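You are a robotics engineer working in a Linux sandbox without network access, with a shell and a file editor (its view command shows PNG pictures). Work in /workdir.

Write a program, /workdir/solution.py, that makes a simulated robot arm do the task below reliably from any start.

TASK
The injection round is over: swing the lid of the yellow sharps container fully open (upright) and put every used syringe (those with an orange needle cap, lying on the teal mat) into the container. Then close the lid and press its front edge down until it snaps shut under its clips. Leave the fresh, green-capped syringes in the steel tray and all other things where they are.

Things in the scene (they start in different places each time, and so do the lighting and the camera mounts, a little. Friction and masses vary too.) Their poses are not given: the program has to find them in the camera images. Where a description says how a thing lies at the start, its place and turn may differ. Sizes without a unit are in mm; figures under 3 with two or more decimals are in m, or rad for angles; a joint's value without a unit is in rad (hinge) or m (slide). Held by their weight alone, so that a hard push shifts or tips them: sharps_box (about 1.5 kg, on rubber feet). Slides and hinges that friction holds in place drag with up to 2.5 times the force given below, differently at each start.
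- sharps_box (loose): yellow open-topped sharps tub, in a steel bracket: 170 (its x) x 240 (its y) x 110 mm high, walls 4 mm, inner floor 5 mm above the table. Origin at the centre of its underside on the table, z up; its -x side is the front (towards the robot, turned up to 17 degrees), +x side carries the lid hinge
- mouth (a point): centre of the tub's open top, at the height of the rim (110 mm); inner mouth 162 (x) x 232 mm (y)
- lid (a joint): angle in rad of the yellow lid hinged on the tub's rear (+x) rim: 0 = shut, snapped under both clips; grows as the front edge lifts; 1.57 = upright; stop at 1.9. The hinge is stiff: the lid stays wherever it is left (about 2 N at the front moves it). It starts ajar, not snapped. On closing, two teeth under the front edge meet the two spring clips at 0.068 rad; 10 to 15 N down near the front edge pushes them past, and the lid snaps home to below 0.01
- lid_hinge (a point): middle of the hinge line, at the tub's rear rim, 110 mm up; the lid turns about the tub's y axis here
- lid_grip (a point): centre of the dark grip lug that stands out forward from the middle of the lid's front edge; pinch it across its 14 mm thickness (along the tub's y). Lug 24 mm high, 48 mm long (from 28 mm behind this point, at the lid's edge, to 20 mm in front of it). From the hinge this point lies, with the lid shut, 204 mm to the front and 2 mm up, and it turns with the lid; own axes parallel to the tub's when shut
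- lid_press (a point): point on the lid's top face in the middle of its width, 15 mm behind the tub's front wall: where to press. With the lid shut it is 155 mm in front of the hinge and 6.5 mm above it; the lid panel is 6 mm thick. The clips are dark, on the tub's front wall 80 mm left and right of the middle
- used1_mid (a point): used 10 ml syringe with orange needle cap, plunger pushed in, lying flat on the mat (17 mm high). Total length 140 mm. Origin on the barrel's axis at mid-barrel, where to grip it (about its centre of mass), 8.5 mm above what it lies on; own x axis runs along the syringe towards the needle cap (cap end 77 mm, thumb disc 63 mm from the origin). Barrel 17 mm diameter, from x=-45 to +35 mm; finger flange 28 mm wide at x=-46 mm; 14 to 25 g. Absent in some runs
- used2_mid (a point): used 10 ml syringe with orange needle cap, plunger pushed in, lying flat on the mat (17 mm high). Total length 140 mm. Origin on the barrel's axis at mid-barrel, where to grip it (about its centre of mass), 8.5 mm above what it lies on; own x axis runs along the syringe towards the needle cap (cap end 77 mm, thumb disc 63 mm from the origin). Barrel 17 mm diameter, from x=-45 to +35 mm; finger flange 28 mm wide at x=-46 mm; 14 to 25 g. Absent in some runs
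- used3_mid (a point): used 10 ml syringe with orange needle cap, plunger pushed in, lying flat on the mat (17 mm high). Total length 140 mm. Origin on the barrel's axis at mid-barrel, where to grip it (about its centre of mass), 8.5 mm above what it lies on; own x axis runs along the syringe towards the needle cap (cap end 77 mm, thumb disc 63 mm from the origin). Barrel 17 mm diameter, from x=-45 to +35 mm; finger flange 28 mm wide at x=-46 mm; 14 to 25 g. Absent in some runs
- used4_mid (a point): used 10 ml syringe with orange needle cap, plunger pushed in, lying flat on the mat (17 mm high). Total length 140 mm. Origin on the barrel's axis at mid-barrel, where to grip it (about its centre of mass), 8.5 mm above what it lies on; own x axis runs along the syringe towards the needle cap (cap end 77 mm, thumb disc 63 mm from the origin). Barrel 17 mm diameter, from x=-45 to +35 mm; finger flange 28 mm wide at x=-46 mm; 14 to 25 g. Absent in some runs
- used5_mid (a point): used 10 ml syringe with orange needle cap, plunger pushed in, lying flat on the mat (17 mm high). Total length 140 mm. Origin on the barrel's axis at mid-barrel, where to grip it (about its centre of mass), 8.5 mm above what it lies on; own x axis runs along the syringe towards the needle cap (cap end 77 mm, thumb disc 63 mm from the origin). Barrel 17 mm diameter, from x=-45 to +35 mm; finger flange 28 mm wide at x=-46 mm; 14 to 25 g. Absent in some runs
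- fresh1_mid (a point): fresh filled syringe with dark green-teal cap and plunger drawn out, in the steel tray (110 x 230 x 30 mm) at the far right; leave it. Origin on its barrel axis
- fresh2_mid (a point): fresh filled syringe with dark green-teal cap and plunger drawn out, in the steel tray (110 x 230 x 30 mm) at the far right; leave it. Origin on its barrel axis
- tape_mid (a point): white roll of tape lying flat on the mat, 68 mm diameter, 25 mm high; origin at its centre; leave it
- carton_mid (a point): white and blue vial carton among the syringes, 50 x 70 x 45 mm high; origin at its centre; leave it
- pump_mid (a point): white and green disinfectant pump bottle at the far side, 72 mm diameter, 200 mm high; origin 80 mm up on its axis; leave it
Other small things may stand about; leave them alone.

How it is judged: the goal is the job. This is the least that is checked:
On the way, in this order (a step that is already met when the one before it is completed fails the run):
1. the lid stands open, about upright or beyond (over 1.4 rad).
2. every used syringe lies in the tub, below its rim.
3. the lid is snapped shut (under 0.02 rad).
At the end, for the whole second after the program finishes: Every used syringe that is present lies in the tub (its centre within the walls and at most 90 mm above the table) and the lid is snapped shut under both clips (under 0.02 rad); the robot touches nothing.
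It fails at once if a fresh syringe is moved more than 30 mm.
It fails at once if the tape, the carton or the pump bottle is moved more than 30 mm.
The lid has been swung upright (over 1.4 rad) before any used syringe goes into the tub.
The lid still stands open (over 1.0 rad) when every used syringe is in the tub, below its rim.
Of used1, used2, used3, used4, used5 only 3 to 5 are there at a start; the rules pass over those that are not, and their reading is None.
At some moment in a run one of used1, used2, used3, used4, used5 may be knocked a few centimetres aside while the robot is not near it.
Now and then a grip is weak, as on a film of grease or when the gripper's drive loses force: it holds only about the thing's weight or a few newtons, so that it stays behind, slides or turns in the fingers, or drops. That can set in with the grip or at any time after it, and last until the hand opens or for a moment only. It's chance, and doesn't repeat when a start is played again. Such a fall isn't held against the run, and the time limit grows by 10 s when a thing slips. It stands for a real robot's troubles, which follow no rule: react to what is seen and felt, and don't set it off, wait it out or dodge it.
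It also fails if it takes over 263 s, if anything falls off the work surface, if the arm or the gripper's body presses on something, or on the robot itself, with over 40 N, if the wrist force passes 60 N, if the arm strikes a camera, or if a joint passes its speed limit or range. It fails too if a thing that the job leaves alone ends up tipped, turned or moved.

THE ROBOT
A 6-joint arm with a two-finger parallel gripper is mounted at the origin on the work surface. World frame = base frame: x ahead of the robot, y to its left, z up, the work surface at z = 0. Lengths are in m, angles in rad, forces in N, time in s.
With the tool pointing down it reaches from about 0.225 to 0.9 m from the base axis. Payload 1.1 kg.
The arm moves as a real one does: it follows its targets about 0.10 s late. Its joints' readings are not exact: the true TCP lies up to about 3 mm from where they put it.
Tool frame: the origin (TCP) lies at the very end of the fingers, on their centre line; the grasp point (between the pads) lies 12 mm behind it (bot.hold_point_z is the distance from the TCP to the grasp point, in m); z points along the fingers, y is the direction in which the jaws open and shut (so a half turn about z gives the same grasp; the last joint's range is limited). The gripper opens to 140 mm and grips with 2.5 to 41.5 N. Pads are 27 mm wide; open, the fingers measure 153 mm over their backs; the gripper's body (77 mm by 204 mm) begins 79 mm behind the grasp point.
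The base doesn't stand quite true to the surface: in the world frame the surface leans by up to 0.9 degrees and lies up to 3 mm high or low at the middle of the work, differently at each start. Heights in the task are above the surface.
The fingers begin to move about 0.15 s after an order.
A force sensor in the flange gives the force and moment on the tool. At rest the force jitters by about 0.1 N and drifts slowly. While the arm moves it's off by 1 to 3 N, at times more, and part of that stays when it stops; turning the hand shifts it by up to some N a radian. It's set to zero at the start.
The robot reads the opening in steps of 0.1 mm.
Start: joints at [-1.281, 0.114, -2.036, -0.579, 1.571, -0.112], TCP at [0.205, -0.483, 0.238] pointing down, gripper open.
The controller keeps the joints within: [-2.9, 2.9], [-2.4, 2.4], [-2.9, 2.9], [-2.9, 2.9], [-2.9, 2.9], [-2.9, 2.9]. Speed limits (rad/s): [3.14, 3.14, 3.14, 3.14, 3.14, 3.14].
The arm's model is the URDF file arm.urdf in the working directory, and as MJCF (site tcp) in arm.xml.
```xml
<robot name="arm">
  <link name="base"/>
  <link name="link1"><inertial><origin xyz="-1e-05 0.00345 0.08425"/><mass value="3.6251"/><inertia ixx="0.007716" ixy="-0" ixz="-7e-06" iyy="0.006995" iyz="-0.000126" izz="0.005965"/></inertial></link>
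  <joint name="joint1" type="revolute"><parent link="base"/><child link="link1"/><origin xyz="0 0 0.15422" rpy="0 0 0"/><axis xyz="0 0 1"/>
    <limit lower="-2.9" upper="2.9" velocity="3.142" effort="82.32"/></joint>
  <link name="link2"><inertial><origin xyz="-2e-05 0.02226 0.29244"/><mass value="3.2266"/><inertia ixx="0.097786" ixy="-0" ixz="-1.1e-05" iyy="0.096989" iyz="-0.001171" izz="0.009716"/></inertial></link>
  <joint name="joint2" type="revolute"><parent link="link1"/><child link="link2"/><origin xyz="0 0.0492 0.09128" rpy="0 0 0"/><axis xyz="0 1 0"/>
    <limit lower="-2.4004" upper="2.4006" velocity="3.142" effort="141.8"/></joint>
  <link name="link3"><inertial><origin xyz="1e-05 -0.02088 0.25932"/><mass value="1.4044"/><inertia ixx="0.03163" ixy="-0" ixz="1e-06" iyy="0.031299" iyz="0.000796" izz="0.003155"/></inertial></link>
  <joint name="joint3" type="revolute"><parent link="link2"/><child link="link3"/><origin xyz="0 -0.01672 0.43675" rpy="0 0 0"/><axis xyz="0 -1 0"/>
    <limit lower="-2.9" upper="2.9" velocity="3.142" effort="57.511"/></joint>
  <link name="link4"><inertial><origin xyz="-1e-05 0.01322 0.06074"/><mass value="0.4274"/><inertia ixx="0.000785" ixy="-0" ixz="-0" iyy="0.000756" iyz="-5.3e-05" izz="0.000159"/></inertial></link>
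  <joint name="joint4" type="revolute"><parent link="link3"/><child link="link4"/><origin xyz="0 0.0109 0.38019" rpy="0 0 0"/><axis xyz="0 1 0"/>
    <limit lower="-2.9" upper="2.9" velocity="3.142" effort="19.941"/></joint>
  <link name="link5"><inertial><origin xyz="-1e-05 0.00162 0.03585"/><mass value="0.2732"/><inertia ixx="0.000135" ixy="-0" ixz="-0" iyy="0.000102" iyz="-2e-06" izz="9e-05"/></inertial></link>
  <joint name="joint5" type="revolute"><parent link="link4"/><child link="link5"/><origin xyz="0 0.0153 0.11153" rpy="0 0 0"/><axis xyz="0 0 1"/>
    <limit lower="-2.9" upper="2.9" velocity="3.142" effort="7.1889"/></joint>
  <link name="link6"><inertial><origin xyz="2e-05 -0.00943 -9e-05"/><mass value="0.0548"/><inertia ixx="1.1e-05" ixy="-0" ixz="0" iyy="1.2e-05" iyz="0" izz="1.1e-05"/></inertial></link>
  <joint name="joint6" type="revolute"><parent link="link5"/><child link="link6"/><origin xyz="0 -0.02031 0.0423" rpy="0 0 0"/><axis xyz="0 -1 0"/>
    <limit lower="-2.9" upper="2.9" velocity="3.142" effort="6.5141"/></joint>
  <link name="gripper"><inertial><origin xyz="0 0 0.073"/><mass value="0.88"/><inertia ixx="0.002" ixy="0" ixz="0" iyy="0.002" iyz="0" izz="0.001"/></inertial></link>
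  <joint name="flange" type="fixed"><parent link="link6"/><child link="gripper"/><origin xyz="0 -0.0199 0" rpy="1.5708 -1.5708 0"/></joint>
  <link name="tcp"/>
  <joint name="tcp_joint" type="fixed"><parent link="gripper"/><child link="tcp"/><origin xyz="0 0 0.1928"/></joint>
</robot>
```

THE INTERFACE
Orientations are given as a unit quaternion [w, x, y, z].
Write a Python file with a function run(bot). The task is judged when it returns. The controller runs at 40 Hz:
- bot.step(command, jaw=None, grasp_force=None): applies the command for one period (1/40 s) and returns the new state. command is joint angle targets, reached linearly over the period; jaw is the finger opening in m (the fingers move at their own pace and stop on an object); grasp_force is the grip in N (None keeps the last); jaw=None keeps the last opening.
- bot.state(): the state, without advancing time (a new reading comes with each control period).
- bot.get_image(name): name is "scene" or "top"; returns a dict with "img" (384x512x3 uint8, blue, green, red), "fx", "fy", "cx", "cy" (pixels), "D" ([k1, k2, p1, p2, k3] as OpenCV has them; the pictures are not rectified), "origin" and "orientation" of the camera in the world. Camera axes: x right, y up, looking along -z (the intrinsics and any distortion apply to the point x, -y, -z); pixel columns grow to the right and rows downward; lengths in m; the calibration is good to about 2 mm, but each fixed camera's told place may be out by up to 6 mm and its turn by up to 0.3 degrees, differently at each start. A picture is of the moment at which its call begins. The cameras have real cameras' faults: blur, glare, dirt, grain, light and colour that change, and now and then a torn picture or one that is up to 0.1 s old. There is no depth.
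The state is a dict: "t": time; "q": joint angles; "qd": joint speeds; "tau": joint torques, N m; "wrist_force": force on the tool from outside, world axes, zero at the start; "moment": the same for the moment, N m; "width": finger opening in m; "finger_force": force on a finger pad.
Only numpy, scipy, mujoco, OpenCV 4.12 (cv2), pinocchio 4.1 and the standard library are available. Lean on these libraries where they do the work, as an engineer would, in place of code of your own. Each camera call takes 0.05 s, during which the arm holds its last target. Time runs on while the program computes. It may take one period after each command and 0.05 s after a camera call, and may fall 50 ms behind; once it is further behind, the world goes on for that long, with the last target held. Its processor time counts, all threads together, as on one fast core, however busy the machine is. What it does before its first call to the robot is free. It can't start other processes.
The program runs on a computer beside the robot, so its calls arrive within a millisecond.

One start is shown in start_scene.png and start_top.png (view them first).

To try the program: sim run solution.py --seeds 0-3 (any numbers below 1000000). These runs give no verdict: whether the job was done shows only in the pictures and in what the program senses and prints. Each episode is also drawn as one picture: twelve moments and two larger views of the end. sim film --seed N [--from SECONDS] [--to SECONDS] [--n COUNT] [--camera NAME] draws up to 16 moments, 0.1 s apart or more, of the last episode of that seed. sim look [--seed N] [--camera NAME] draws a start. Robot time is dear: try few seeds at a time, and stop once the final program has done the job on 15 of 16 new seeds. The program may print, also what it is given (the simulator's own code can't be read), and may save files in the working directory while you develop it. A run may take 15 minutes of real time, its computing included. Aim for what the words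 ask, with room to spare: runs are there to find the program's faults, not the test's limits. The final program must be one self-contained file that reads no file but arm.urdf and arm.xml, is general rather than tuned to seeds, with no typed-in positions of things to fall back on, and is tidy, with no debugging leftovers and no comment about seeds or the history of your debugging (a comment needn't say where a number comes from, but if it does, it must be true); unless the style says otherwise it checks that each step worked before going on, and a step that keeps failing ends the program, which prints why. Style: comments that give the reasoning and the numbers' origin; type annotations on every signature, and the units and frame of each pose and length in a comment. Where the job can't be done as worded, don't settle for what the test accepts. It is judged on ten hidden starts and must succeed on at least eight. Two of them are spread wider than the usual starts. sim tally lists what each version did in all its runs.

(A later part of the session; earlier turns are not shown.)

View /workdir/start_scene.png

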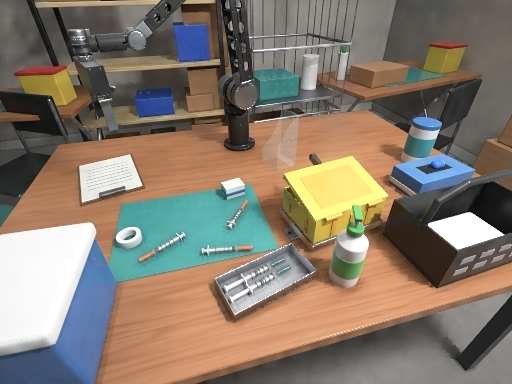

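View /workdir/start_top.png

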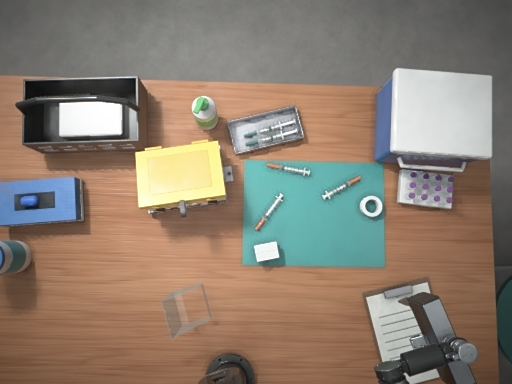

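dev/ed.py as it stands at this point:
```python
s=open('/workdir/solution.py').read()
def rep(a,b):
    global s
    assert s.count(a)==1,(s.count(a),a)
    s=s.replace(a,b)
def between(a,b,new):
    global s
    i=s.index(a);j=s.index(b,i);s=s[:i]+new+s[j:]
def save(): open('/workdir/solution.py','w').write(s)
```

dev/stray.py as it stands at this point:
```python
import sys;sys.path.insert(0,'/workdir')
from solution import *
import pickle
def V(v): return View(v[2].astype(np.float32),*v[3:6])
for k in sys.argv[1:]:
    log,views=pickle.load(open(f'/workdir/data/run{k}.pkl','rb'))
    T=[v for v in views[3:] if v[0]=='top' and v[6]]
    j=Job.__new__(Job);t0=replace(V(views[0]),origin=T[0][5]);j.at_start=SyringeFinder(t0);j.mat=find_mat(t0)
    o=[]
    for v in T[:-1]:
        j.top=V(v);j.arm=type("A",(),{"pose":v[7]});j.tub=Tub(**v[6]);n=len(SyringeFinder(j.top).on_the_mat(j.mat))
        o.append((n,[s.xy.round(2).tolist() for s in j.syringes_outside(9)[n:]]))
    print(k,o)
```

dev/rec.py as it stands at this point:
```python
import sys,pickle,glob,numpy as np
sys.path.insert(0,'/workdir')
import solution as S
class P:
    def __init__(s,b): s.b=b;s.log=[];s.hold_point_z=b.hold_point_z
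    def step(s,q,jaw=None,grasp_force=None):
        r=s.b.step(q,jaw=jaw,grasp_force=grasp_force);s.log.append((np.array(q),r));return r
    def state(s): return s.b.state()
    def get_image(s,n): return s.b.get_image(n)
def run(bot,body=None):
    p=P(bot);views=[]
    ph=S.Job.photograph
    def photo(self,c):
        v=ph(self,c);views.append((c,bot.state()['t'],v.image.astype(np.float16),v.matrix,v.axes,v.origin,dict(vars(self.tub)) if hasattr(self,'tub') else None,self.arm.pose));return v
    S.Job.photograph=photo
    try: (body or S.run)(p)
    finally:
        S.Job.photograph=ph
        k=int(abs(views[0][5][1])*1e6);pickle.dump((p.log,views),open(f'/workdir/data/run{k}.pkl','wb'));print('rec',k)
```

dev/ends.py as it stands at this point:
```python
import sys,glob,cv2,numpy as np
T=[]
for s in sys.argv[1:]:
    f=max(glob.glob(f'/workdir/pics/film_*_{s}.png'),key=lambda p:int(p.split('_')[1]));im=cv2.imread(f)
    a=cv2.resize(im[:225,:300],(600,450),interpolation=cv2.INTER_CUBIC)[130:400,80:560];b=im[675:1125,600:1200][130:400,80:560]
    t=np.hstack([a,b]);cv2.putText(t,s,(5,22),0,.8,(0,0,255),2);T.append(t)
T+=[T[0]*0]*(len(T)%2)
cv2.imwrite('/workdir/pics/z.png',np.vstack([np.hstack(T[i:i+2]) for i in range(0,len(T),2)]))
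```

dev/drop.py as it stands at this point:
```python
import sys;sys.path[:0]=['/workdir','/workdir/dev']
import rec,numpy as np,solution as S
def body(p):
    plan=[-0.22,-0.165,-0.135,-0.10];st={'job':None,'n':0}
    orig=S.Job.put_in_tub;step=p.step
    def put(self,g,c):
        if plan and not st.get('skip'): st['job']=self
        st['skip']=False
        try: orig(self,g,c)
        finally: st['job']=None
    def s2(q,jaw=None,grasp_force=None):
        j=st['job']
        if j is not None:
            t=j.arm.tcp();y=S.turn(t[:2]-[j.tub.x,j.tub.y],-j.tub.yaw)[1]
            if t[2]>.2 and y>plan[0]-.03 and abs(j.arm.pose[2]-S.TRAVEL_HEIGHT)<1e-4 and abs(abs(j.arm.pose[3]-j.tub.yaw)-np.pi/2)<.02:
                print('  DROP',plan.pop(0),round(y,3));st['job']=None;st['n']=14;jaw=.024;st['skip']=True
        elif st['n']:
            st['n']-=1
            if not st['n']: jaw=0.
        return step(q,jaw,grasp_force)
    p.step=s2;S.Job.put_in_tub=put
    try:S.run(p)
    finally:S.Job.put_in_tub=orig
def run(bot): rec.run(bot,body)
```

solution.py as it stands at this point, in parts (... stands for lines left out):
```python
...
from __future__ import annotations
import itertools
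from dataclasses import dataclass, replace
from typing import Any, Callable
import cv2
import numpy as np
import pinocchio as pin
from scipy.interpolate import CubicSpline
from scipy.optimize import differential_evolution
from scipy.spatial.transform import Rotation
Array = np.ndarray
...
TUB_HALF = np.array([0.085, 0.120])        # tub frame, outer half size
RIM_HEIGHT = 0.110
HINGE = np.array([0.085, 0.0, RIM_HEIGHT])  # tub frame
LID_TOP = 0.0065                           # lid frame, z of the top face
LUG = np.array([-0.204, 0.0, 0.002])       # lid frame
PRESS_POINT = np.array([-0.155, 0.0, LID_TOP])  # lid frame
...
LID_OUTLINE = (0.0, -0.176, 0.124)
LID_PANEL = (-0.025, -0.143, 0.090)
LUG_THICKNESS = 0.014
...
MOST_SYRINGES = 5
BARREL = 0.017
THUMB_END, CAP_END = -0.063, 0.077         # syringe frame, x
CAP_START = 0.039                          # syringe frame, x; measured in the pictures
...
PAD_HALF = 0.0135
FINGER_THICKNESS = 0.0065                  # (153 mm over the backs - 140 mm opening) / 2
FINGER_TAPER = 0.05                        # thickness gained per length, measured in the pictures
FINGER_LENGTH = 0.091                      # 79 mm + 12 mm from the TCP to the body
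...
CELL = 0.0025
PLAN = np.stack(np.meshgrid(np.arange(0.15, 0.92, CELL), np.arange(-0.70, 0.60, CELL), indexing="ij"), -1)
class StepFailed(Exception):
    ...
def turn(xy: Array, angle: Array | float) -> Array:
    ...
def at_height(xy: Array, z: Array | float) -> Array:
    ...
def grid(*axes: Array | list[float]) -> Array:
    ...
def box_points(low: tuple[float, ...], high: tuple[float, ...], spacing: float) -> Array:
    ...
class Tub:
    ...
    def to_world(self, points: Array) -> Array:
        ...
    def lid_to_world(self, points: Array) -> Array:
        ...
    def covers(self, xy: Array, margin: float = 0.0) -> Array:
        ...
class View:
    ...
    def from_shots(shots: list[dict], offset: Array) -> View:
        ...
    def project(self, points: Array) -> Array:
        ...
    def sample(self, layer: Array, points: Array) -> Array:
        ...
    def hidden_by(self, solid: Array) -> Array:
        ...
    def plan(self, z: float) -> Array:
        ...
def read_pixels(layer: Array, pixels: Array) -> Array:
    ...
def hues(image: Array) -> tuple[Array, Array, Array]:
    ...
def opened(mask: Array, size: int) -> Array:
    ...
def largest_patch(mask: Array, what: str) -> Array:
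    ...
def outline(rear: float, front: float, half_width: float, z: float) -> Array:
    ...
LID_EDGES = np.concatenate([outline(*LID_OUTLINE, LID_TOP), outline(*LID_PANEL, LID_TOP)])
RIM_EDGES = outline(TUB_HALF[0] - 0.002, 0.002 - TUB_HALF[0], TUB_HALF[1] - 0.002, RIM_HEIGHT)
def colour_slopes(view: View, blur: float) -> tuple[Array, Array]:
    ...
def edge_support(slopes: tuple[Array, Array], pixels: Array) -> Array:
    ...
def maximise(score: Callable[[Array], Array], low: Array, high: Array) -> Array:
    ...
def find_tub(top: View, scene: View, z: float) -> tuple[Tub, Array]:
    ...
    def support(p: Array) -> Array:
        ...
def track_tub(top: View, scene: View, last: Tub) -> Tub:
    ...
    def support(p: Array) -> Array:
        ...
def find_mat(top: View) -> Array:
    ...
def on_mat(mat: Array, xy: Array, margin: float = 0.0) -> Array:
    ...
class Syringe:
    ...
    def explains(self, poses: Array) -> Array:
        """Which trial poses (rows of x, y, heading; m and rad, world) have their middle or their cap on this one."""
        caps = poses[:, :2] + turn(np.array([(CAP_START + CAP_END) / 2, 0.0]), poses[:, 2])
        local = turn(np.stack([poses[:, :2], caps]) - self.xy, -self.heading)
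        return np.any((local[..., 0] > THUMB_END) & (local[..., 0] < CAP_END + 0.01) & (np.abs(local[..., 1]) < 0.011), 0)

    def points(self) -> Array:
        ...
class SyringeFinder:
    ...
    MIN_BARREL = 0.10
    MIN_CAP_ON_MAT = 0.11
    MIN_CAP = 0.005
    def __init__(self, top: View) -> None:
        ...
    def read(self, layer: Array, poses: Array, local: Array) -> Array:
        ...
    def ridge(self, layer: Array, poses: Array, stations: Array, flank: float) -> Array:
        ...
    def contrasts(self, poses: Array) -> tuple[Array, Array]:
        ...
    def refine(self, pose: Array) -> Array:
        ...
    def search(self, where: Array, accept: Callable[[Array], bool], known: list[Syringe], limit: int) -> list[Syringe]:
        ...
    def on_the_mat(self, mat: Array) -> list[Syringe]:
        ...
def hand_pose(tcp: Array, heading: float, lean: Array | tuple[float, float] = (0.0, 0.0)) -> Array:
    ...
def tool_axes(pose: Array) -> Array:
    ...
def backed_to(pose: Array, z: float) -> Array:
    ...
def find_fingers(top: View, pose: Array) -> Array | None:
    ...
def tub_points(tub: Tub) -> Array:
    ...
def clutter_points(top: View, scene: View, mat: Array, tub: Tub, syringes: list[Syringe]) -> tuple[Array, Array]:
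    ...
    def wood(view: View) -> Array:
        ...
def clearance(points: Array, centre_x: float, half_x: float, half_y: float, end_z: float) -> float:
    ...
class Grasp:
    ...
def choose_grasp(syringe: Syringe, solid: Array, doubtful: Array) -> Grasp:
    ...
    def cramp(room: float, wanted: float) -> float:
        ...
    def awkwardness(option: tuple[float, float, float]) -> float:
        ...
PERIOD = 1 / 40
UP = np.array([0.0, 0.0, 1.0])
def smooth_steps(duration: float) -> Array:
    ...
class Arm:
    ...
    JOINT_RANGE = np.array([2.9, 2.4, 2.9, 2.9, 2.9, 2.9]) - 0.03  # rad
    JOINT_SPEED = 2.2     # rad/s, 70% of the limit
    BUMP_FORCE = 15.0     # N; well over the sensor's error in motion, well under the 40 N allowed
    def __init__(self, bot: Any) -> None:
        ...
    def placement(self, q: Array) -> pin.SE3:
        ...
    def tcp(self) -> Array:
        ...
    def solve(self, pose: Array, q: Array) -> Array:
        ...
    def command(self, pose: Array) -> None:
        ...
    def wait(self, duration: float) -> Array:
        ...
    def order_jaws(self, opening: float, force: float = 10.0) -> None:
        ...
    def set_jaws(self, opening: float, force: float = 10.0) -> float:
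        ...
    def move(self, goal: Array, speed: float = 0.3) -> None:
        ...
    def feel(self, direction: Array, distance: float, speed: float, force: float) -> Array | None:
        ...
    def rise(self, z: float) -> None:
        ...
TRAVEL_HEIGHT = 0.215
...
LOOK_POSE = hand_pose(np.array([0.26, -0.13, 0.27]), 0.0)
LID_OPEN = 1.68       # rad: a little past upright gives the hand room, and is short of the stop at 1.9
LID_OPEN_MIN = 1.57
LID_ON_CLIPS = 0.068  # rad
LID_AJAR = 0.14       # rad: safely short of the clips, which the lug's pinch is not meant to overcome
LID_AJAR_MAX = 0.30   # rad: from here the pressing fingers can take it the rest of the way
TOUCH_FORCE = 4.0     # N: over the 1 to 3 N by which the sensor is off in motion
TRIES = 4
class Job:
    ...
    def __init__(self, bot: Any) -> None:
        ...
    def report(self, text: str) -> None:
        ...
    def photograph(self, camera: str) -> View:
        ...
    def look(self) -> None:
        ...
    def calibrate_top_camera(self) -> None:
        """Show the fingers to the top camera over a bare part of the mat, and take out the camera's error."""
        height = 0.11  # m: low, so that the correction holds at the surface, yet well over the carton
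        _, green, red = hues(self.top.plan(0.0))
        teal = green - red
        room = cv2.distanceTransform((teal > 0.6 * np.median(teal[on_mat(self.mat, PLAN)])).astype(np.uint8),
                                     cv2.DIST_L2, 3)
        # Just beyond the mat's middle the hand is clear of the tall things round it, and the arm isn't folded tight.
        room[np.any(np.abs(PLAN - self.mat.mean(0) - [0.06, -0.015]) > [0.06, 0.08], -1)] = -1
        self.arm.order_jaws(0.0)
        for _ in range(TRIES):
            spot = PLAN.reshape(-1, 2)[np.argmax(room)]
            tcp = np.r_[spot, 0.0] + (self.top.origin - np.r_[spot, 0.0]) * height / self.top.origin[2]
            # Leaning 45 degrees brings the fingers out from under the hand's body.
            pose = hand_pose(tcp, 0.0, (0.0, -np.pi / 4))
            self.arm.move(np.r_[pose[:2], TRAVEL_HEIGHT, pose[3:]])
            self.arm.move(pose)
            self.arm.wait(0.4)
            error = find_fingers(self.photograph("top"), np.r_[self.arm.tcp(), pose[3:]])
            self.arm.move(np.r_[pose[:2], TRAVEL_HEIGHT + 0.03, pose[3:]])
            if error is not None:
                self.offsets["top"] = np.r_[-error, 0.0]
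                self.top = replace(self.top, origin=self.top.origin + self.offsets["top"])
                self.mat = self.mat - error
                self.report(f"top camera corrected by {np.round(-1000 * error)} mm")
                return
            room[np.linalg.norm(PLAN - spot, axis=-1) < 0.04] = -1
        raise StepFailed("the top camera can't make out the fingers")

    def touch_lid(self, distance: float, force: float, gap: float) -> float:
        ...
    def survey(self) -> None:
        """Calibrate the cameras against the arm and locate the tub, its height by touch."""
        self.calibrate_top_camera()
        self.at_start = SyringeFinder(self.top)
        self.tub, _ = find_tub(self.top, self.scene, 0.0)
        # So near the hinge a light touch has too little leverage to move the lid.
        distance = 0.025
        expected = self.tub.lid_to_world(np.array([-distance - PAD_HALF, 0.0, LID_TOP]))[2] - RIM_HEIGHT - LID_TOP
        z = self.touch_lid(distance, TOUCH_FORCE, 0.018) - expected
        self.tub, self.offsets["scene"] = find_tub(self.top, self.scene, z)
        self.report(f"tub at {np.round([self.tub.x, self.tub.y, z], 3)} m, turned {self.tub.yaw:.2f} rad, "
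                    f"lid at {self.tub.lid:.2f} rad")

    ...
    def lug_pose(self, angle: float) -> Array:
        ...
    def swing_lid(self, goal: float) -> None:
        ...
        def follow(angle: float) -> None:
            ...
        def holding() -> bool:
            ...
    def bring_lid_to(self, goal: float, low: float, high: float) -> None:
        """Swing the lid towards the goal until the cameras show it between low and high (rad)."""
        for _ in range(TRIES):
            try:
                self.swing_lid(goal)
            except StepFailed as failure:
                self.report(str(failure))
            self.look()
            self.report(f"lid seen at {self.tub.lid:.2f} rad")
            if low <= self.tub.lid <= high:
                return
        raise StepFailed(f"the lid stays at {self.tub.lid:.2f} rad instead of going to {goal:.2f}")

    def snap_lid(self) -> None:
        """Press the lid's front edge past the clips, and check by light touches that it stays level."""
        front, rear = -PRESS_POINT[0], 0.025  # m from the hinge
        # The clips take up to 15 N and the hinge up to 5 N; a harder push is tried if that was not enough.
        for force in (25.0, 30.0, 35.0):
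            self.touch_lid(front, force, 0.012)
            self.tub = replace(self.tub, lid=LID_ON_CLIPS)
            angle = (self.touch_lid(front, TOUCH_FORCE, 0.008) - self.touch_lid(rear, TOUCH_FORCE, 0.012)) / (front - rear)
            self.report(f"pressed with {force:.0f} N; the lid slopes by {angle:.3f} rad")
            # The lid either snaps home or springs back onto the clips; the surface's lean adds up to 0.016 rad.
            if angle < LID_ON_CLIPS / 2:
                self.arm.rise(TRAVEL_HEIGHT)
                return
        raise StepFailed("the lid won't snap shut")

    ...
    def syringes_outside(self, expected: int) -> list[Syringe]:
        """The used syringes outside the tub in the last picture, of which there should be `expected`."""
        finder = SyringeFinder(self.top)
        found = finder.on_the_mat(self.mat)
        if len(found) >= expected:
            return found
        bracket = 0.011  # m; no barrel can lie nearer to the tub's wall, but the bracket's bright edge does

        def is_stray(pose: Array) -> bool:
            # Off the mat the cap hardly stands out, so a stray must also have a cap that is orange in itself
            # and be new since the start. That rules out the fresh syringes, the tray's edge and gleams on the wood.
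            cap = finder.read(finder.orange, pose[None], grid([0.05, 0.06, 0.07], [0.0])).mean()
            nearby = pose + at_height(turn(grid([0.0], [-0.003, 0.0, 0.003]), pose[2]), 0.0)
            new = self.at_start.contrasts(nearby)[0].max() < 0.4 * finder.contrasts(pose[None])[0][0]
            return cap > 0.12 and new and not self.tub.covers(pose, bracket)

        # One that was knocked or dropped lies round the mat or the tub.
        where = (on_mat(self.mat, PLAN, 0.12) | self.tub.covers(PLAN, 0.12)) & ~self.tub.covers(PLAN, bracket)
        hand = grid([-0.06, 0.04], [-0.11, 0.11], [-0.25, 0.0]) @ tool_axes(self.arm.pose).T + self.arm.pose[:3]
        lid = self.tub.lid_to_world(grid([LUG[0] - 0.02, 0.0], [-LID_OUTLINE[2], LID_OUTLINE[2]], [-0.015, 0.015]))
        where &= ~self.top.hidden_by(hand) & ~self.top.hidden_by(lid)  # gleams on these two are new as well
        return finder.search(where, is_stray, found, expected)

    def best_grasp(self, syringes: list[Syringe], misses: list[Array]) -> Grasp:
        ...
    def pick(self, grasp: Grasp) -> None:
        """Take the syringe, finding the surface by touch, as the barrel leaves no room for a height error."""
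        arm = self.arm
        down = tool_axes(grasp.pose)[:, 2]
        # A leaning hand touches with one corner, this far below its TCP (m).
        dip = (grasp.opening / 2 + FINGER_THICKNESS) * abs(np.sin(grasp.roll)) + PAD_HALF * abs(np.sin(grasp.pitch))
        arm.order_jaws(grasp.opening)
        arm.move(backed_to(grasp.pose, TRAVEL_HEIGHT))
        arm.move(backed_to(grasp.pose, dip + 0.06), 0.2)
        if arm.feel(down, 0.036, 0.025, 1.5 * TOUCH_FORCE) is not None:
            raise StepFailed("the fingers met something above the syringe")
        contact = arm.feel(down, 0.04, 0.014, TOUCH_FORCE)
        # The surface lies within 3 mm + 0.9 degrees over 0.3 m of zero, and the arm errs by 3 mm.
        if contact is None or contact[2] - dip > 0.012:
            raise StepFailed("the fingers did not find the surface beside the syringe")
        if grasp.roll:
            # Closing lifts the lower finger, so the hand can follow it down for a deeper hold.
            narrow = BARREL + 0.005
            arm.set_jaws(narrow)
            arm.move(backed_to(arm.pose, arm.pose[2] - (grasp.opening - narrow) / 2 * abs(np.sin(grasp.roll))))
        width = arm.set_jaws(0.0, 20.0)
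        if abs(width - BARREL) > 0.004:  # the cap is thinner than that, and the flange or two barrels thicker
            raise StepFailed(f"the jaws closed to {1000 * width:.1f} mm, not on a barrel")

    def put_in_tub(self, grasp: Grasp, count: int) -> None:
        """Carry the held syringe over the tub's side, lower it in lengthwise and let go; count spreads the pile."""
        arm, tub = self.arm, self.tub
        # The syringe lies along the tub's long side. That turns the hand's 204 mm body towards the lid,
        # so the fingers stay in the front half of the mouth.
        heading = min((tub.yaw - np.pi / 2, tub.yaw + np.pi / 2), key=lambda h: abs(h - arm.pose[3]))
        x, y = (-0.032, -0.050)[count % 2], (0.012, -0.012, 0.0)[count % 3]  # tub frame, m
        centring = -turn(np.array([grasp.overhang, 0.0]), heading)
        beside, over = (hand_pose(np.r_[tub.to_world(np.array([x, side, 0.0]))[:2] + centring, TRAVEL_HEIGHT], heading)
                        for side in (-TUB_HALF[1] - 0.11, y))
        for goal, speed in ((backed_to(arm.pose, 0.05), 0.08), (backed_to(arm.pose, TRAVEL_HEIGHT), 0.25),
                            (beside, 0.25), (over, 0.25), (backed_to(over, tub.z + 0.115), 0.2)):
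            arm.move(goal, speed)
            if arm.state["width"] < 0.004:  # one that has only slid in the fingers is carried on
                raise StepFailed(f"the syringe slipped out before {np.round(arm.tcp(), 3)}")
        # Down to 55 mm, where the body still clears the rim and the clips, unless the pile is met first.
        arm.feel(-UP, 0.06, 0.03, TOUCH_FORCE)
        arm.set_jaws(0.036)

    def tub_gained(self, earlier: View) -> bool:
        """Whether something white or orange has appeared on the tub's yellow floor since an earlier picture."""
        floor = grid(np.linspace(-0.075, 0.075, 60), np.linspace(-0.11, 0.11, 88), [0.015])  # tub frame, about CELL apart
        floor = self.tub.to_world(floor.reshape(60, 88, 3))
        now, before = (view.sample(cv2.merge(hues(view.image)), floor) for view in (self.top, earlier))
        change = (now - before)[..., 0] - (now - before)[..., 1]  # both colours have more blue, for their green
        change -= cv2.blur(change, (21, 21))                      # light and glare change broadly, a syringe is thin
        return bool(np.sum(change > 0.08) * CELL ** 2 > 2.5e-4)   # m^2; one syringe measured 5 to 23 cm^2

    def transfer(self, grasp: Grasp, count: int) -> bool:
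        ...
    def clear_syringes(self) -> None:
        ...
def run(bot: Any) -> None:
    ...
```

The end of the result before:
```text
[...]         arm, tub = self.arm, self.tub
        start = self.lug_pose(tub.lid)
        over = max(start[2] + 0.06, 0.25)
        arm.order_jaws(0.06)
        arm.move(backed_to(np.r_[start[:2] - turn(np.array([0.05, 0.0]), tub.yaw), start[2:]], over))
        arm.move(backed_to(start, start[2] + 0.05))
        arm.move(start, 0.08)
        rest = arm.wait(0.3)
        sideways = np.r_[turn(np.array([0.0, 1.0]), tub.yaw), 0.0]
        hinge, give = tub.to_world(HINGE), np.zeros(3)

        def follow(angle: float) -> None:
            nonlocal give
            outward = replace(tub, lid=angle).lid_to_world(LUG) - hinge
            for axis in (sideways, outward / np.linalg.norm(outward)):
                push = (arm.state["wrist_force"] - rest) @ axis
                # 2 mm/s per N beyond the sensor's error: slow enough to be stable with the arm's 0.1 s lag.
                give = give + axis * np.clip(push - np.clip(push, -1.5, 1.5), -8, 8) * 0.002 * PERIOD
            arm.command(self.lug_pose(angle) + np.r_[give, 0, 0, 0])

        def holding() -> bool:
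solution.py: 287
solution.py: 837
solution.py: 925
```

```bash
cd /workdir/dev; python3 - <<'E'
from ed import *
rep("[-LID_OUTLINE[2], LID_OUTLINE[2]], [-0.015, 0.015]))","[-LID_OUTLINE[2], LID_OUTLINE[2]], [-0.02, 0.03]))")
rep('''        heading = min((tub.yaw - np.pi / 2, tub.yaw + np.pi / 2), key=lambda h: abs(h - arm.pose[3]))''',
'''        # Of the two headings that do so, the nearer is taken unless it runs joint 6 into its limit.
        bearing = np.arctan2(tub.y, tub.x)
        heading = min((tub.yaw - np.pi / 2, tub.yaw + np.pi / 2),
                      key=lambda h: (abs(bearing - h) > 2.5, abs(h - arm.pose[3])))''')
rep('''        z = self.touch_lid(distance, TOUCH_FORCE, 0.018) - expected
''','''        for _ in range(TRIES):
            z = self.touch_lid(distance, TOUCH_FORCE, 0.02) - expected
            if abs(z) < SURFACE_ERROR:
                break
        else:
            raise StepFailed(f"the lid is felt {1000 * z:.0f} mm from the height it should have")
''')
rep('''        # The surface lies within 3 mm + 0.9 degrees over 0.3 m of zero, and the arm errs by 3 mm.
''','')
rep("dip > 0.012:","dip > SURFACE_ERROR:")
rep("TRIES = 4\n","SURFACE_ERROR = 0.013  # m: 3 mm high or low, 0.9 degrees of lean over 0.4 m, and the arm's own 3 mm\nTRIES = 4\n")
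rep('''            angle = (self.touch_lid(front, TOUCH_FORCE, 0.008) - self.touch_lid(rear, TOUCH_FORCE, 0.012)) / (front - rear)
''','''            rise = self.touch_lid(front, TOUCH_FORCE, 0.008) - self.touch_lid(rear, TOUCH_FORCE, 0.012)
            angle = rise / (front - rear)
''')
rep("  # tub frame, about CELL apart","  # tub frame, m")
rep('''        return np.any((local[..., 0] > THUMB_END) & (local[..., 0] < CAP_END + 0.01) & (np.abs(local[..., 1]) < 0.011), 0)''','''        along, across = local[..., 0], np.abs(local[..., 1])
        return np.any((along > THUMB_END) & (along < CAP_END + 0.01) & (across < 0.011), 0)''')
save()
E
cd ..; python3 dev/stray.py 41898 66390; awk 'length>120{print FNR": "$0}' solution.py; wc -l solution.py; grep -o "def [a-z_]*" solution.py | sort | uniq -d
cat > dev/lug.py <<'E'
import sys;sys.path[:0]=['/workdir','/workdir/dev']
import rec,numpy as np,solution as S
def body(p):
    plan=[.65,1.2,None,1.05,.55,None];orig=S.Job.swing_lid
    def sw(self,goal):
        a=plan.pop(0) if plan else None
        step=p.step;st={'n':0,'armed':a is not None}
        def s2(q,jaw=None,grasp_force=None):
            d=self.arm.tcp()+[0,0,.0115]-self.tub.to_world(S.HINGE);ang=np.arctan2(d[2],-S.turn(d[:2],-self.tub.yaw)[0])
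            if st['armed'] and abs(self.arm.state['width']-.014)<.002 and (ang-a)*(goal-a)>0:
                st['armed']=False;jaw=.024;print('  RELEASE',round(ang,2))
            return step(q,jaw,grasp_force)
        p.step=s2
        try: orig(self,goal)
        finally: p.step=step
    S.Job.swing_lid=sw;c=S.Job.clear_syringes;S.Job.clear_syringes=lambda s:None
    try:S.run(p)
    finally:S.Job.swing_lid=orig;S.Job.clear_syringes=c
def run(bot): rec.run(bot,body)
E
sim run dev/lug.py --seeds 8; sim run dev/lug.py --seeds 21
```

```text
41898 [(4, []), (3, [[0.34, 0.03]]), (2, [[0.34, 0.03]]), (2, [[0.31, 0.06]]), (2, []), (1, []), (0, []), (0, [])]
66390 [(5, []), (4, [[0.4, 0.03]]), (2, [[0.33, -0.18], [0.4, 0.03]]), (1, [[0.33, -0.18], [0.4, 0.03]]), (1, [[0.4, 0.03]]), (0, [[0.4, 0.03]]), (0, []), (0, [])]
1000 solution.py
def __init__
def support
seed 8: ran (57.4 s, 1.0 s of it while the program computed)
  peaks (forces smoothed over 0.04 s; joint_speed as a share of its limit): {'wrist_N': 28.86, 'joint_speed': 0.54}
  printed:
       4.2 s  top camera corrected by [1. 2.] mm
       9.9 s  tub at [ 0.609  0.174 -0.004] m, turned 0.17 rad, lid at 0.41 rad
      RELEASE 1.15
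      22.0 s  lid seen at 1.66 rad
      RELEASE 1.19
      28.9 s  lost the lug, or met resistance, at 1.00 rad
      32.6 s  lid seen at 1.12 rad
      44.2 s  lid seen at 0.12 rad
      55.5 s  pressed with 25 N; the lid slopes by 0.006 rad
      56.1 s  done: the lid is snapped shut
    rec 34311
seed 8 drawn, picture: /workdir/pics/film_38_8.png
1 run
seed 21: ran (59.52 s, 1.09 s of it while the program computed)
  peaks (forces smoothed over 0.04 s; joint_speed as a share of its limit): {'wrist_N': 30.71, 'joint_speed': 0.6}
  printed:
       4.1 s  top camera corrected by [-4. -6.] mm
      10.0 s  tub at [ 0.506  0.297 -0.002] m, turned -0.27 rad, lid at 0.16 rad
      RELEASE 1.03
      22.8 s  lid seen at 1.67 rad
      RELEASE 1.19
      29.8 s  lost the lug, or met resistance, at 0.99 rad
      33.7 s  lid seen at 1.12 rad
      46.0 s  lid seen at 0.12 rad
      57.7 s  pressed with 25 N; the lid slopes by 0.010 rad
      58.2 s  done: the lid is snapped shut
    rec 19070
seed 21 drawn, picture: /workdir/pics/film_39_21.png
1 run
```

```bash
cd /workdir; sed -i "s/st\['armed'\] and /st['armed'] and self.arm.state['finger_force']>10 and /; s/\[.65,1.2,None,1.05,.55,None\]/[.55,1.3,None,.95,.55,None]/" dev/lug.py; sim run dev/lug.py --seeds 13
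```

```text
seed 13: ran (85.57 s, 1.77 s of it while the program computed)
  peaks (forces smoothed over 0.04 s; joint_speed as a share of its limit): {'wrist_N': 29.5, 'joint_speed': 0.57}
  printed:
       4.2 s  top camera corrected by [-4. -2.] mm
       9.7 s  tub at [ 0.577  0.209 -0.001] m, turned -0.14 rad, lid at 0.12 rad
      RELEASE 0.55
      15.7 s  lost the lug, or met resistance, at 0.72 rad
      19.5 s  lid seen at 0.62 rad
      RELEASE 1.31
      26.1 s  lost the lug, or met resistance, at 1.45 rad
      30.2 s  lid seen at 1.33 rad
      40.7 s  lid seen at 1.71 rad
      RELEASE 0.94
      48.0 s  lost the lug, or met resistance, at 0.73 rad
      51.8 s  lid seen at 0.85 rad
      RELEASE 0.54
      57.7 s  lost the lug, or met resistance, at 0.38 rad
      61.4 s  lid seen at 0.45 rad
      71.4 s  lid seen at 0.15 rad
      83.7 s  pressed with 25 N; the lid slopes by 0.009 rad
      84.2 s  done: the lid is snapped shut
    rec 53011
seed 13 drawn, picture: /workdir/pics/film_40_13.png
1 run
```

```bash
cd /workdir; md5sum solution.py; for r in 200-203 204-207; do sim run solution.py --seeds $r; done > final1.log; grep -v "taking the one.*lean \[0. 0.\]\|picture\|top camera" final1.log; python3 dev/ends.py $(seq 200 207)
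```

View /workdir/pics/z.png

```text
239c68e2390332753d16c4b2706d4981  solution.py
seed 200: ran (117.42 s, 2.73 s of it while the program computed)
  peaks (forces smoothed over 0.04 s; joint_speed as a share of its limit): {'wrist_N': 32.23, 'joint_speed': 0.66}
  printed:
       9.4 s  tub at [0.551 0.137 0.001] m, turned 0.20 rad, lid at 0.12 rad
      22.2 s  lid seen at 1.63 rad
      22.3 s  4 used syringes at the start
      90.0 s  4 syringes put in the tub, none left outside
     102.7 s  lid seen at 0.19 rad
     115.6 s  pressed with 25 N; the lid slopes by -0.012 rad
     116.1 s  done: the lid is snapped shut
seed 201: ran (119.91 s, 2.61 s of it while the program computed)
  peaks (forces smoothed over 0.04 s; joint_speed as a share of its limit): {'wrist_N': 30.83, 'joint_speed': 0.63}
  printed:
       9.7 s  tub at [ 0.529  0.236 -0.002] m, turned 0.05 rad, lid at 0.34 rad
      21.9 s  lid seen at 1.68 rad
      22.0 s  4 used syringes at the start
      92.8 s  4 syringes put in the tub, none left outside
     106.1 s  lid seen at 0.15 rad
     118.1 s  pressed with 25 N; the lid slopes by -0.006 rad
     118.6 s  done: the lid is snapped shut
seed 202: ran (121.92 s, 2.52 s of it while the program computed)
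  peaks (forces smoothed over 0.04 s; joint_speed as a share of its limit): {'wrist_N': 30.72, 'joint_speed': 0.67}
  printed:
       9.6 s  tub at [ 0.498  0.214 -0.002] m, turned 0.12 rad, lid at 0.21 rad
      22.0 s  lid seen at 1.67 rad
      22.1 s  4 used syringes at the start
      95.1 s  4 syringes put in the tub, none left outside
     108.0 s  lid seen at 0.16 rad
     120.1 s  pressed with 25 N; the lid slopes by 0.004 rad
     120.6 s  done: the lid is snapped shut
seed 203: ran (100.3 s, 2.12 s of it while the program computed)
  peaks (forces smoothed over 0.04 s; joint_speed as a share of its limit): {'wrist_N': 29.3, 'joint_speed': 0.67}
  printed:
       9.1 s  tub at [0.579 0.149 0.   ] m, turned -0.16 rad, lid at 0.19 rad
      21.7 s  lid seen at 1.67 rad
      21.8 s  3 used syringes at the start
      72.2 s  3 syringes put in the tub, none left outside
      85.1 s  lid seen at 0.20 rad
      98.5 s  pressed with 25 N; the lid slopes by -0.005 rad
      99.0 s  done: the lid is snapped shut
4 run
seed 204: ran (139.5 s, 4.58 s of it while the program computed)
  peaks (forces smoothed over 0.04 s; joint_speed as a share of its limit): {'wrist_N': 30.43, 'joint_speed': 0.68}
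  printed:
       9.1 s  tub at [0.495 0.165 0.002] m, turned -0.16 rad, lid at 0.09 rad
      21.8 s  lid seen at 1.67 rad
      21.9 s  5 used syringes at the start
      55.0 s  3 outside; taking the one at [ 0.55  -0.363] m, jaws 44 mm, lean [-8.  0.] degrees
     112.9 s  5 syringes put in the tub, none left outside
     125.7 s  lid seen at 0.15 rad
     137.7 s  pressed with 25 N; the lid slopes by 0.000 rad
     138.2 s  done: the lid is snapped shut
seed 205: ran (104.22 s, 2.1 s of it while the program computed)
  peaks (forces smoothed over 0.04 s; joint_speed as a share of its limit): {'wrist_N': 31.95, 'joint_speed': 0.66}
  printed:
       9.5 s  tub at [ 0.534  0.162 -0.   ] m, turned -0.19 rad, lid at 0.24 rad
      21.8 s  lid seen at 1.67 rad
      21.9 s  3 used syringes at the start
      77.3 s  3 syringes put in the tub, none left outside
      90.3 s  lid seen at 0.14 rad
     102.4 s  pressed with 25 N; the lid slopes by -0.003 rad
     102.9 s  done: the lid is snapped shut
seed 206: ran (123.46 s, 2.73 s of it while the program computed)
  peaks (forces smoothed over 0.04 s; joint_speed as a share of its limit): {'wrist_N': 30.19, 'joint_speed': 0.69}
  printed:
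       9.9 s  tub at [ 0.593  0.204 -0.002] m, turned 0.28 rad, lid at 0.15 rad
      22.9 s  lid seen at 1.62 rad
      23.0 s  4 used syringes at the start
      95.0 s  4 syringes put in the tub, none left outside
     108.2 s  lid seen at 0.19 rad
     121.6 s  pressed with 25 N; the lid slopes by -0.008 rad
     122.2 s  done: the lid is snapped shut
seed 207: ran (112.65 s, 2.55 s of it while the program computed)
  peaks (forces smoothed over 0.04 s; joint_speed as a share of its limit): {'wrist_N': 30.49, 'joint_speed': 0.67}
  printed:
       9.2 s  tub at [0.51  0.12  0.001] m, turned 0.04 rad, lid at 0.40 rad
      20.9 s  lid seen at 1.67 rad
      21.0 s  4 used syringes at the start
      69.5 s  1 outside; taking the one at [ 0.552 -0.369] m, jaws 44 mm, lean [  0. -12.] degrees
      86.8 s  4 syringes put in the tub, none left outside
      99.4 s  lid seen at 0.15 rad
     110.8 s  pressed with 25 N; the lid slopes by 0.013 rad
     111.3 s  done: the lid is snapped shut
4 run
```

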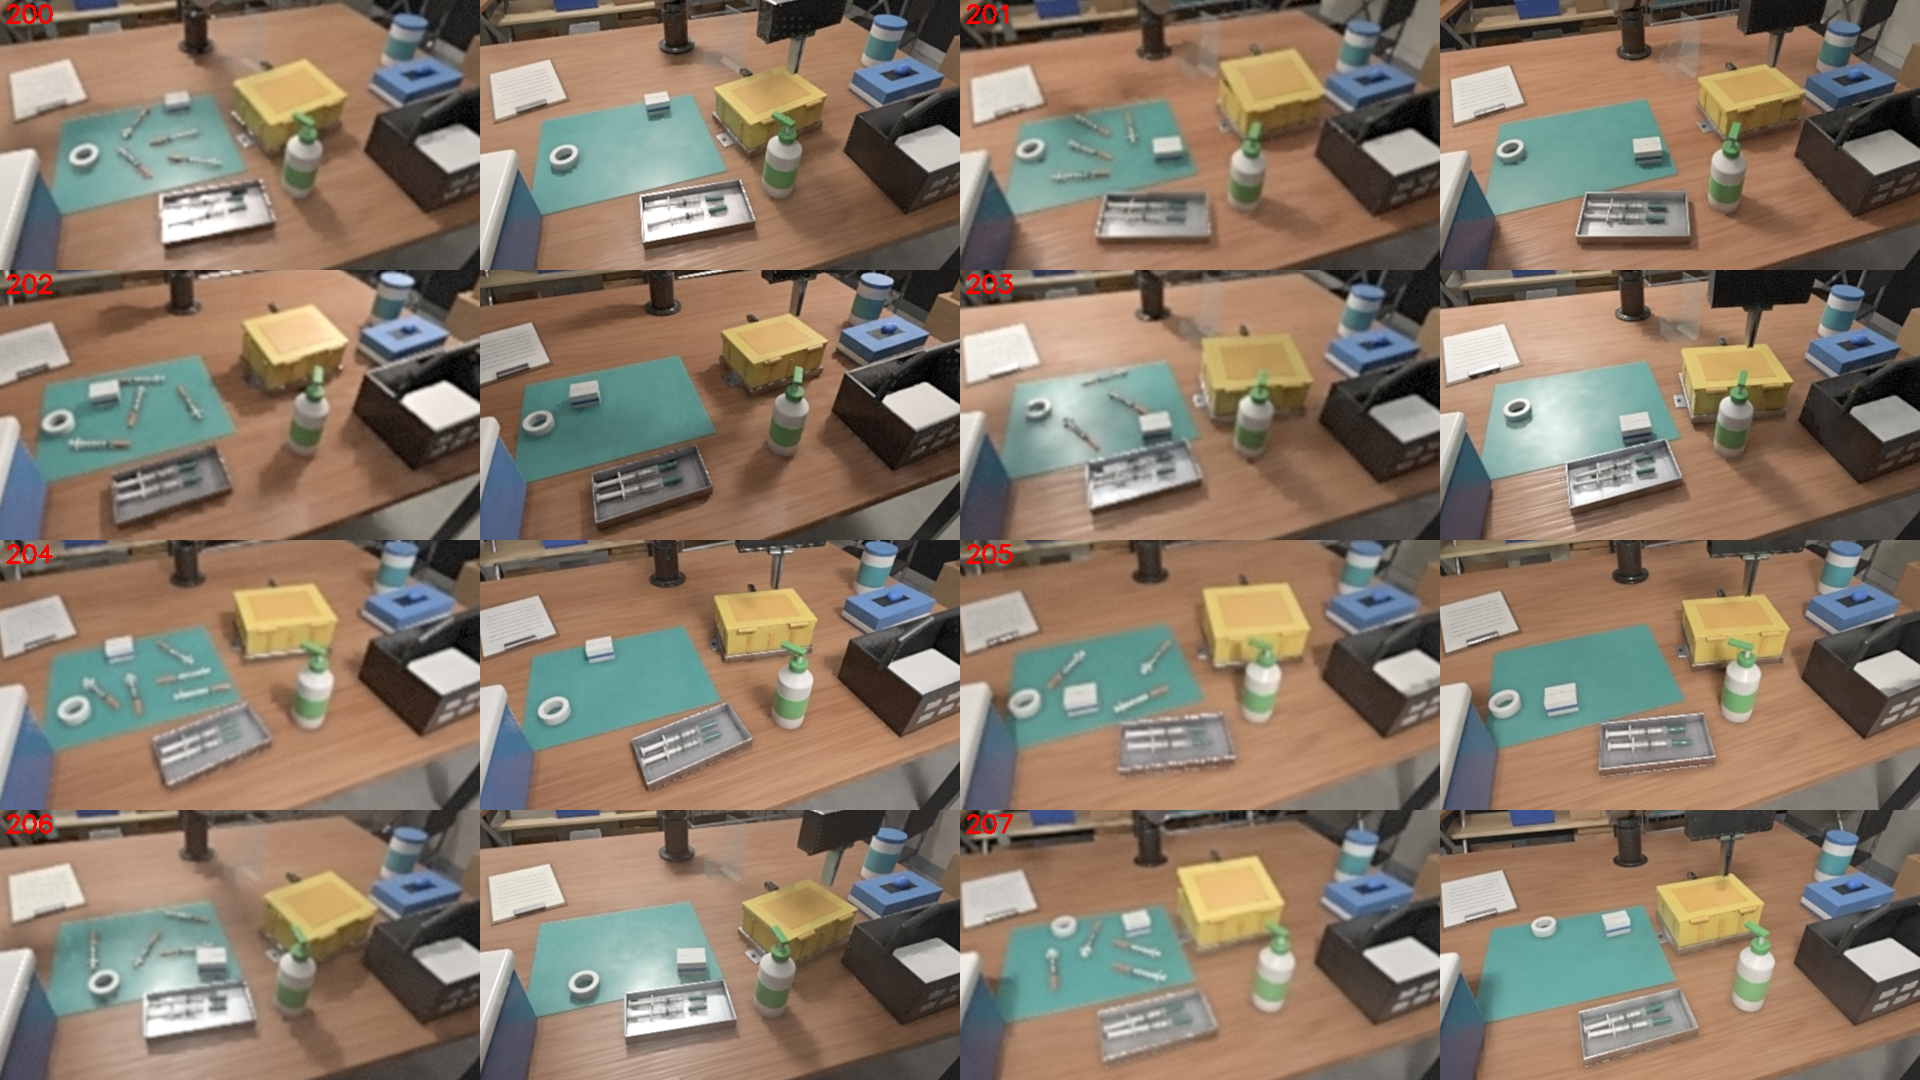

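```bash
cd /workdir; for r in 208-211 212-215; do sim run solution.py --seeds $r; done > final2.log; grep -v "taking the one.*lean \[0. 0.\]\|picture\|top camera\|printed" final2.log; python3 dev/ends.py $(seq 208 215); md5sum solution.py; sim tally
```

View /workdir/pics/z.png

```text
seed 208: ran (104.81 s, 2.23 s of it while the program computed)
  peaks (forces smoothed over 0.04 s; joint_speed as a share of its limit): {'wrist_N': 33.17, 'joint_speed': 0.68}
       9.7 s  tub at [ 0.548  0.307 -0.   ] m, turned 0.01 rad, lid at 0.43 rad
      21.9 s  lid seen at 1.71 rad
      22.0 s  3 used syringes at the start
      77.6 s  3 syringes put in the tub, none left outside
      91.5 s  lid seen at 0.13 rad
     103.0 s  pressed with 25 N; the lid slopes by 0.005 rad
     103.5 s  done: the lid is snapped shut
seed 209: ran (141.42 s, 2.94 s of it while the program computed)
  peaks (forces smoothed over 0.04 s; joint_speed as a share of its limit): {'wrist_N': 29.44, 'joint_speed': 0.65}
       9.6 s  tub at [ 0.561  0.241 -0.001] m, turned -0.30 rad, lid at 0.15 rad
      22.4 s  lid seen at 1.66 rad
      22.5 s  5 used syringes at the start
      94.9 s  1 outside; taking the one at [ 0.529 -0.334] m, jaws 44 mm, lean [-8.  0.] degrees
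     113.4 s  5 syringes put in the tub, none left outside
     127.0 s  lid seen at 0.16 rad
     139.6 s  pressed with 25 N; the lid slopes by 0.009 rad
     140.1 s  done: the lid is snapped shut
seed 210: ran (137.09 s, 2.87 s of it while the program computed)
  peaks (forces smoothed over 0.04 s; joint_speed as a share of its limit): {'wrist_N': 32.06, 'joint_speed': 0.67}
       9.8 s  tub at [ 0.504  0.241 -0.003] m, turned 0.07 rad, lid at 0.09 rad
      22.7 s  lid seen at 1.67 rad
      22.8 s  5 used syringes at the start
     109.6 s  5 syringes put in the tub, none left outside
     122.9 s  lid seen at 0.15 rad
     135.2 s  pressed with 25 N; the lid slopes by 0.003 rad
     135.8 s  done: the lid is snapped shut
seed 211: ran (135.74 s, 2.84 s of it while the program computed)
  peaks (forces smoothed over 0.04 s; joint_speed as a share of its limit): {'wrist_N': 31.81, 'joint_speed': 0.65}
       9.4 s  tub at [ 0.531  0.145 -0.001] m, turned 0.09 rad, lid at 0.21 rad
      21.8 s  lid seen at 1.66 rad
      21.9 s  5 used syringes at the start
     109.1 s  5 syringes put in the tub, none left outside
     121.9 s  lid seen at 0.16 rad
     133.9 s  pressed with 25 N; the lid slopes by 0.003 rad
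     134.4 s  done: the lid is snapped shut
4 run
seed 212: ran (99.33 s, 2.13 s of it while the program computed)
  peaks (forces smoothed over 0.04 s; joint_speed as a share of its limit): {'wrist_N': 32.1, 'joint_speed': 0.67}
       9.0 s  tub at [0.536 0.145 0.002] m, turned 0.17 rad, lid at 0.14 rad
      21.6 s  lid seen at 1.68 rad
      21.7 s  3 used syringes at the start
      72.6 s  3 syringes put in the tub, none left outside
      85.4 s  lid seen at 0.14 rad
      97.5 s  pressed with 25 N; the lid slopes by -0.010 rad
      98.0 s  done: the lid is snapped shut
seed 213: ran (103.81 s, 2.06 s of it while the program computed)
  peaks (forces smoothed over 0.04 s; joint_speed as a share of its limit): {'wrist_N': 32.75, 'joint_speed': 0.61}
       9.7 s  tub at [0.496 0.286 0.001] m, turned -0.06 rad, lid at 0.22 rad
      22.2 s  lid seen at 1.66 rad
      22.3 s  3 used syringes at the start
      75.7 s  3 syringes put in the tub, none left outside
      89.2 s  lid seen at 0.15 rad
     102.0 s  pressed with 25 N; the lid slopes by -0.007 rad
     102.5 s  done: the lid is snapped shut
seed 214: ran (119.08 s, 2.73 s of it while the program computed)
  peaks (forces smoothed over 0.04 s; joint_speed as a share of its limit): {'wrist_N': 30.18, 'joint_speed': 0.67}
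       9.1 s  tub at [0.587 0.186 0.003] m, turned 0.24 rad, lid at 0.24 rad
      21.6 s  lid seen at 1.69 rad
      21.8 s  4 used syringes at the start
      91.7 s  4 syringes put in the tub, none left outside
     104.9 s  lid seen at 0.14 rad
     117.3 s  pressed with 25 N; the lid slopes by -0.010 rad
     117.8 s  done: the lid is snapped shut
seed 215: ran (118.19 s, 2.57 s of it while the program computed)
  peaks (forces smoothed over 0.04 s; joint_speed as a share of its limit): {'wrist_N': 30.45, 'joint_speed': 0.67}
       9.7 s  tub at [ 0.572  0.142 -0.004] m, turned 0.21 rad, lid at 0.29 rad
      21.9 s  lid seen at 1.66 rad
      22.1 s  4 used syringes at the start
      72.2 s  1 outside; taking the one at [ 0.541 -0.383] m, jaws 36 mm, lean [15.  0.] degrees
      91.8 s  4 syringes put in the tub, none left outside
     104.7 s  lid seen at 0.16 rad
     116.3 s  pressed with 25 N; the lid slopes by 0.014 rad
     116.9 s  done: the lid is snapped shut
4 run
239c68e2390332753d16c4b2706d4981  solution.py
version 1, dev/cap.py: 2 runs, on seeds 0-1; peak wrist force 0 N, highest fall 0 mm, largest shift of a thing to be left alone 0 mm
version 2, dev/cap.py: 22 runs, on seeds 2-23; peak wrist force 0 N, highest fall 0 mm, largest shift of a thing to be left alone 0 mm
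version 3, dev/cap2.py: 1 runs, on seeds 12; peak wrist force 0 N, highest fall 0 mm, largest shift of a thing to be left alone 0 mm
version 4, dev/rec.py: 1 runs, on seeds 12; peak wrist force 15 N, highest fall 26 mm, largest shift of a thing to be left alone 0 mm
version 5, dev/rec.py: 3 runs, on seeds 9-11; peak wrist force 34 N, highest fall 32 mm, largest shift of a thing to be left alone 0 mm
version 6, dev/cap3.py: 1 runs, on seeds 15; peak wrist force 1 N, highest fall 0 mm, largest shift of a thing to be left alone 0 mm
version 7, dev/drop.py: 3 runs, on seeds 0-2; peak wrist force 43 N, highest fall 176 mm, largest shift of a thing to be left alone 0 mm
version 8, solution.py: 4 runs, on seeds 100-103; peak wrist force 32 N, highest fall 38 mm, largest shift of a thing to be left alone 0 mm
version 9, dev/lug.py: 2 runs, on seeds 8,21; peak wrist force 31 N, highest fall 0 mm, largest shift of a thing to be left alone 0 mm
version 10, dev/lug.py: 1 runs, on seeds 13; peak wrist force 30 N, highest fall 0 mm, largest shift of a thing to be left alone 0 mm
version 11, solution.py as it stands: 16 runs, on seeds 200-215; peak wrist force 33 N, highest fall 38 mm, largest shift of a thing to be left alone 1 mm
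```

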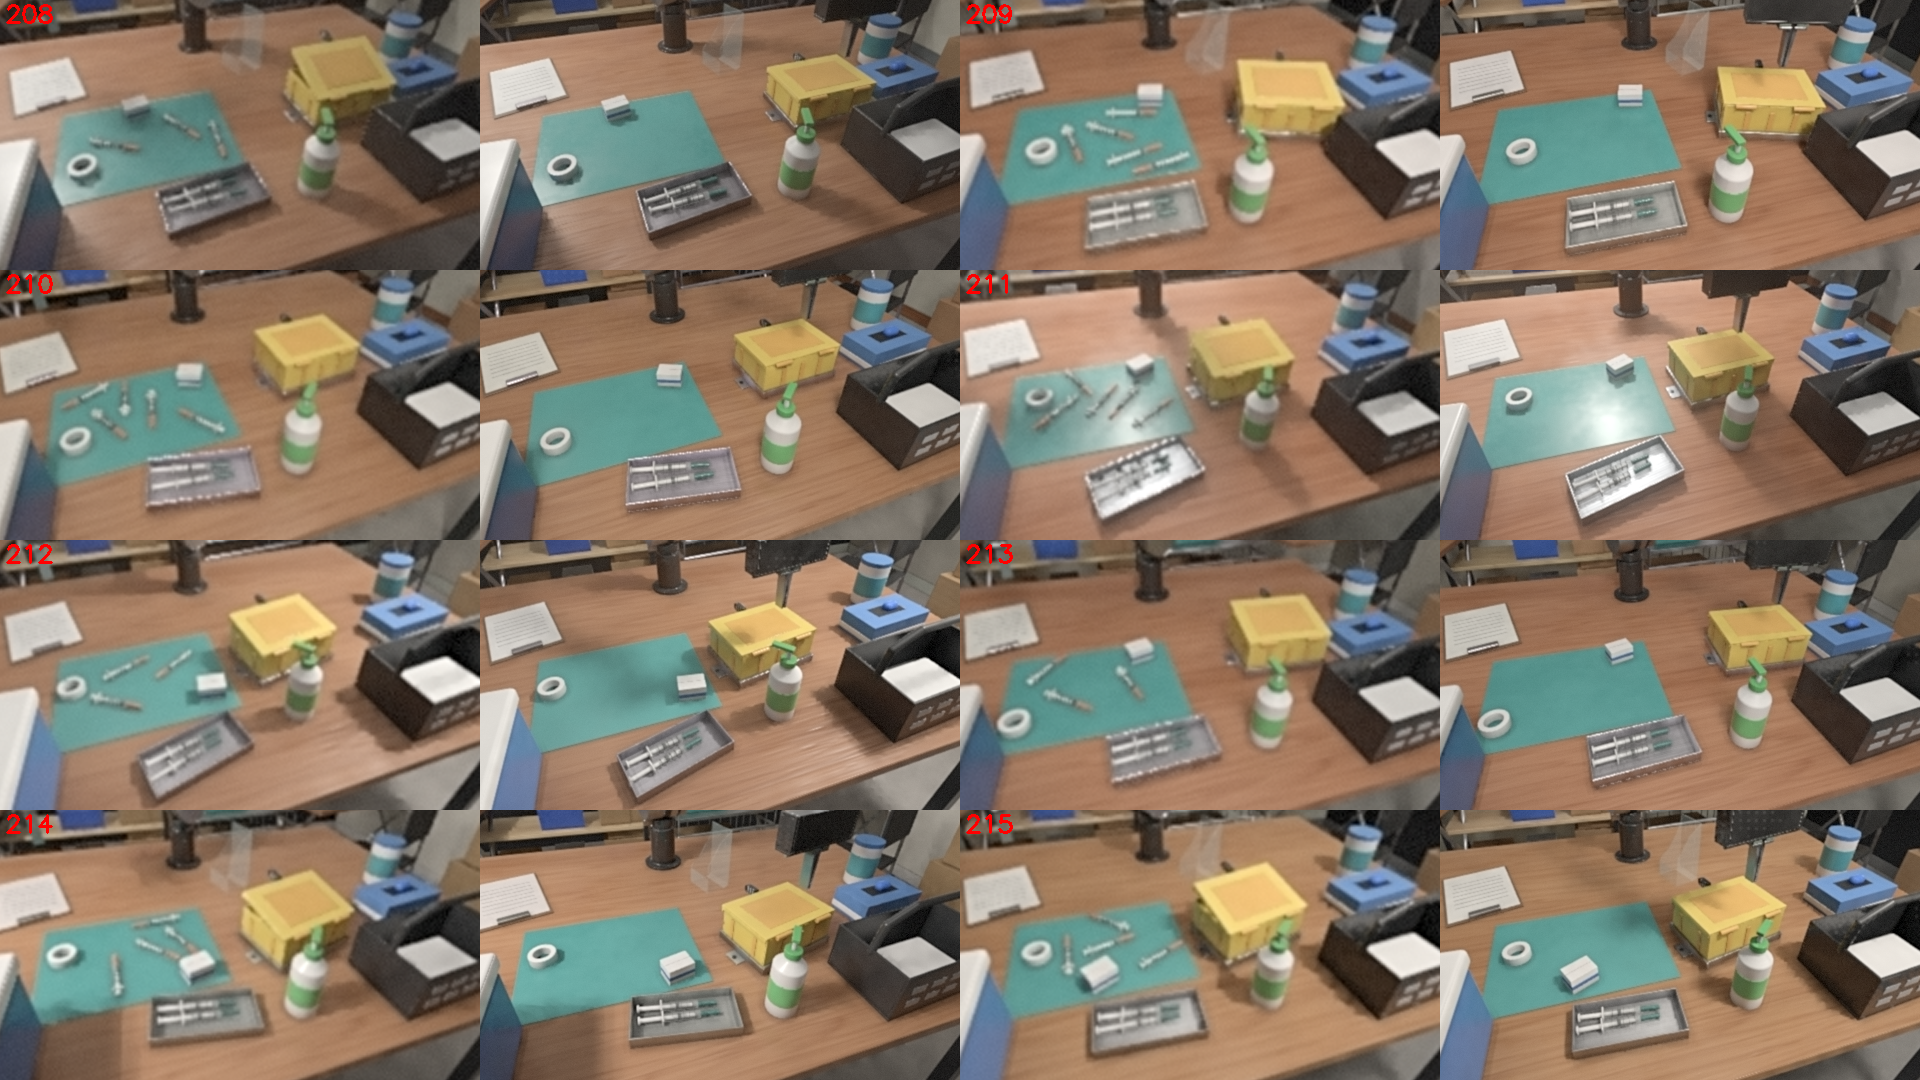

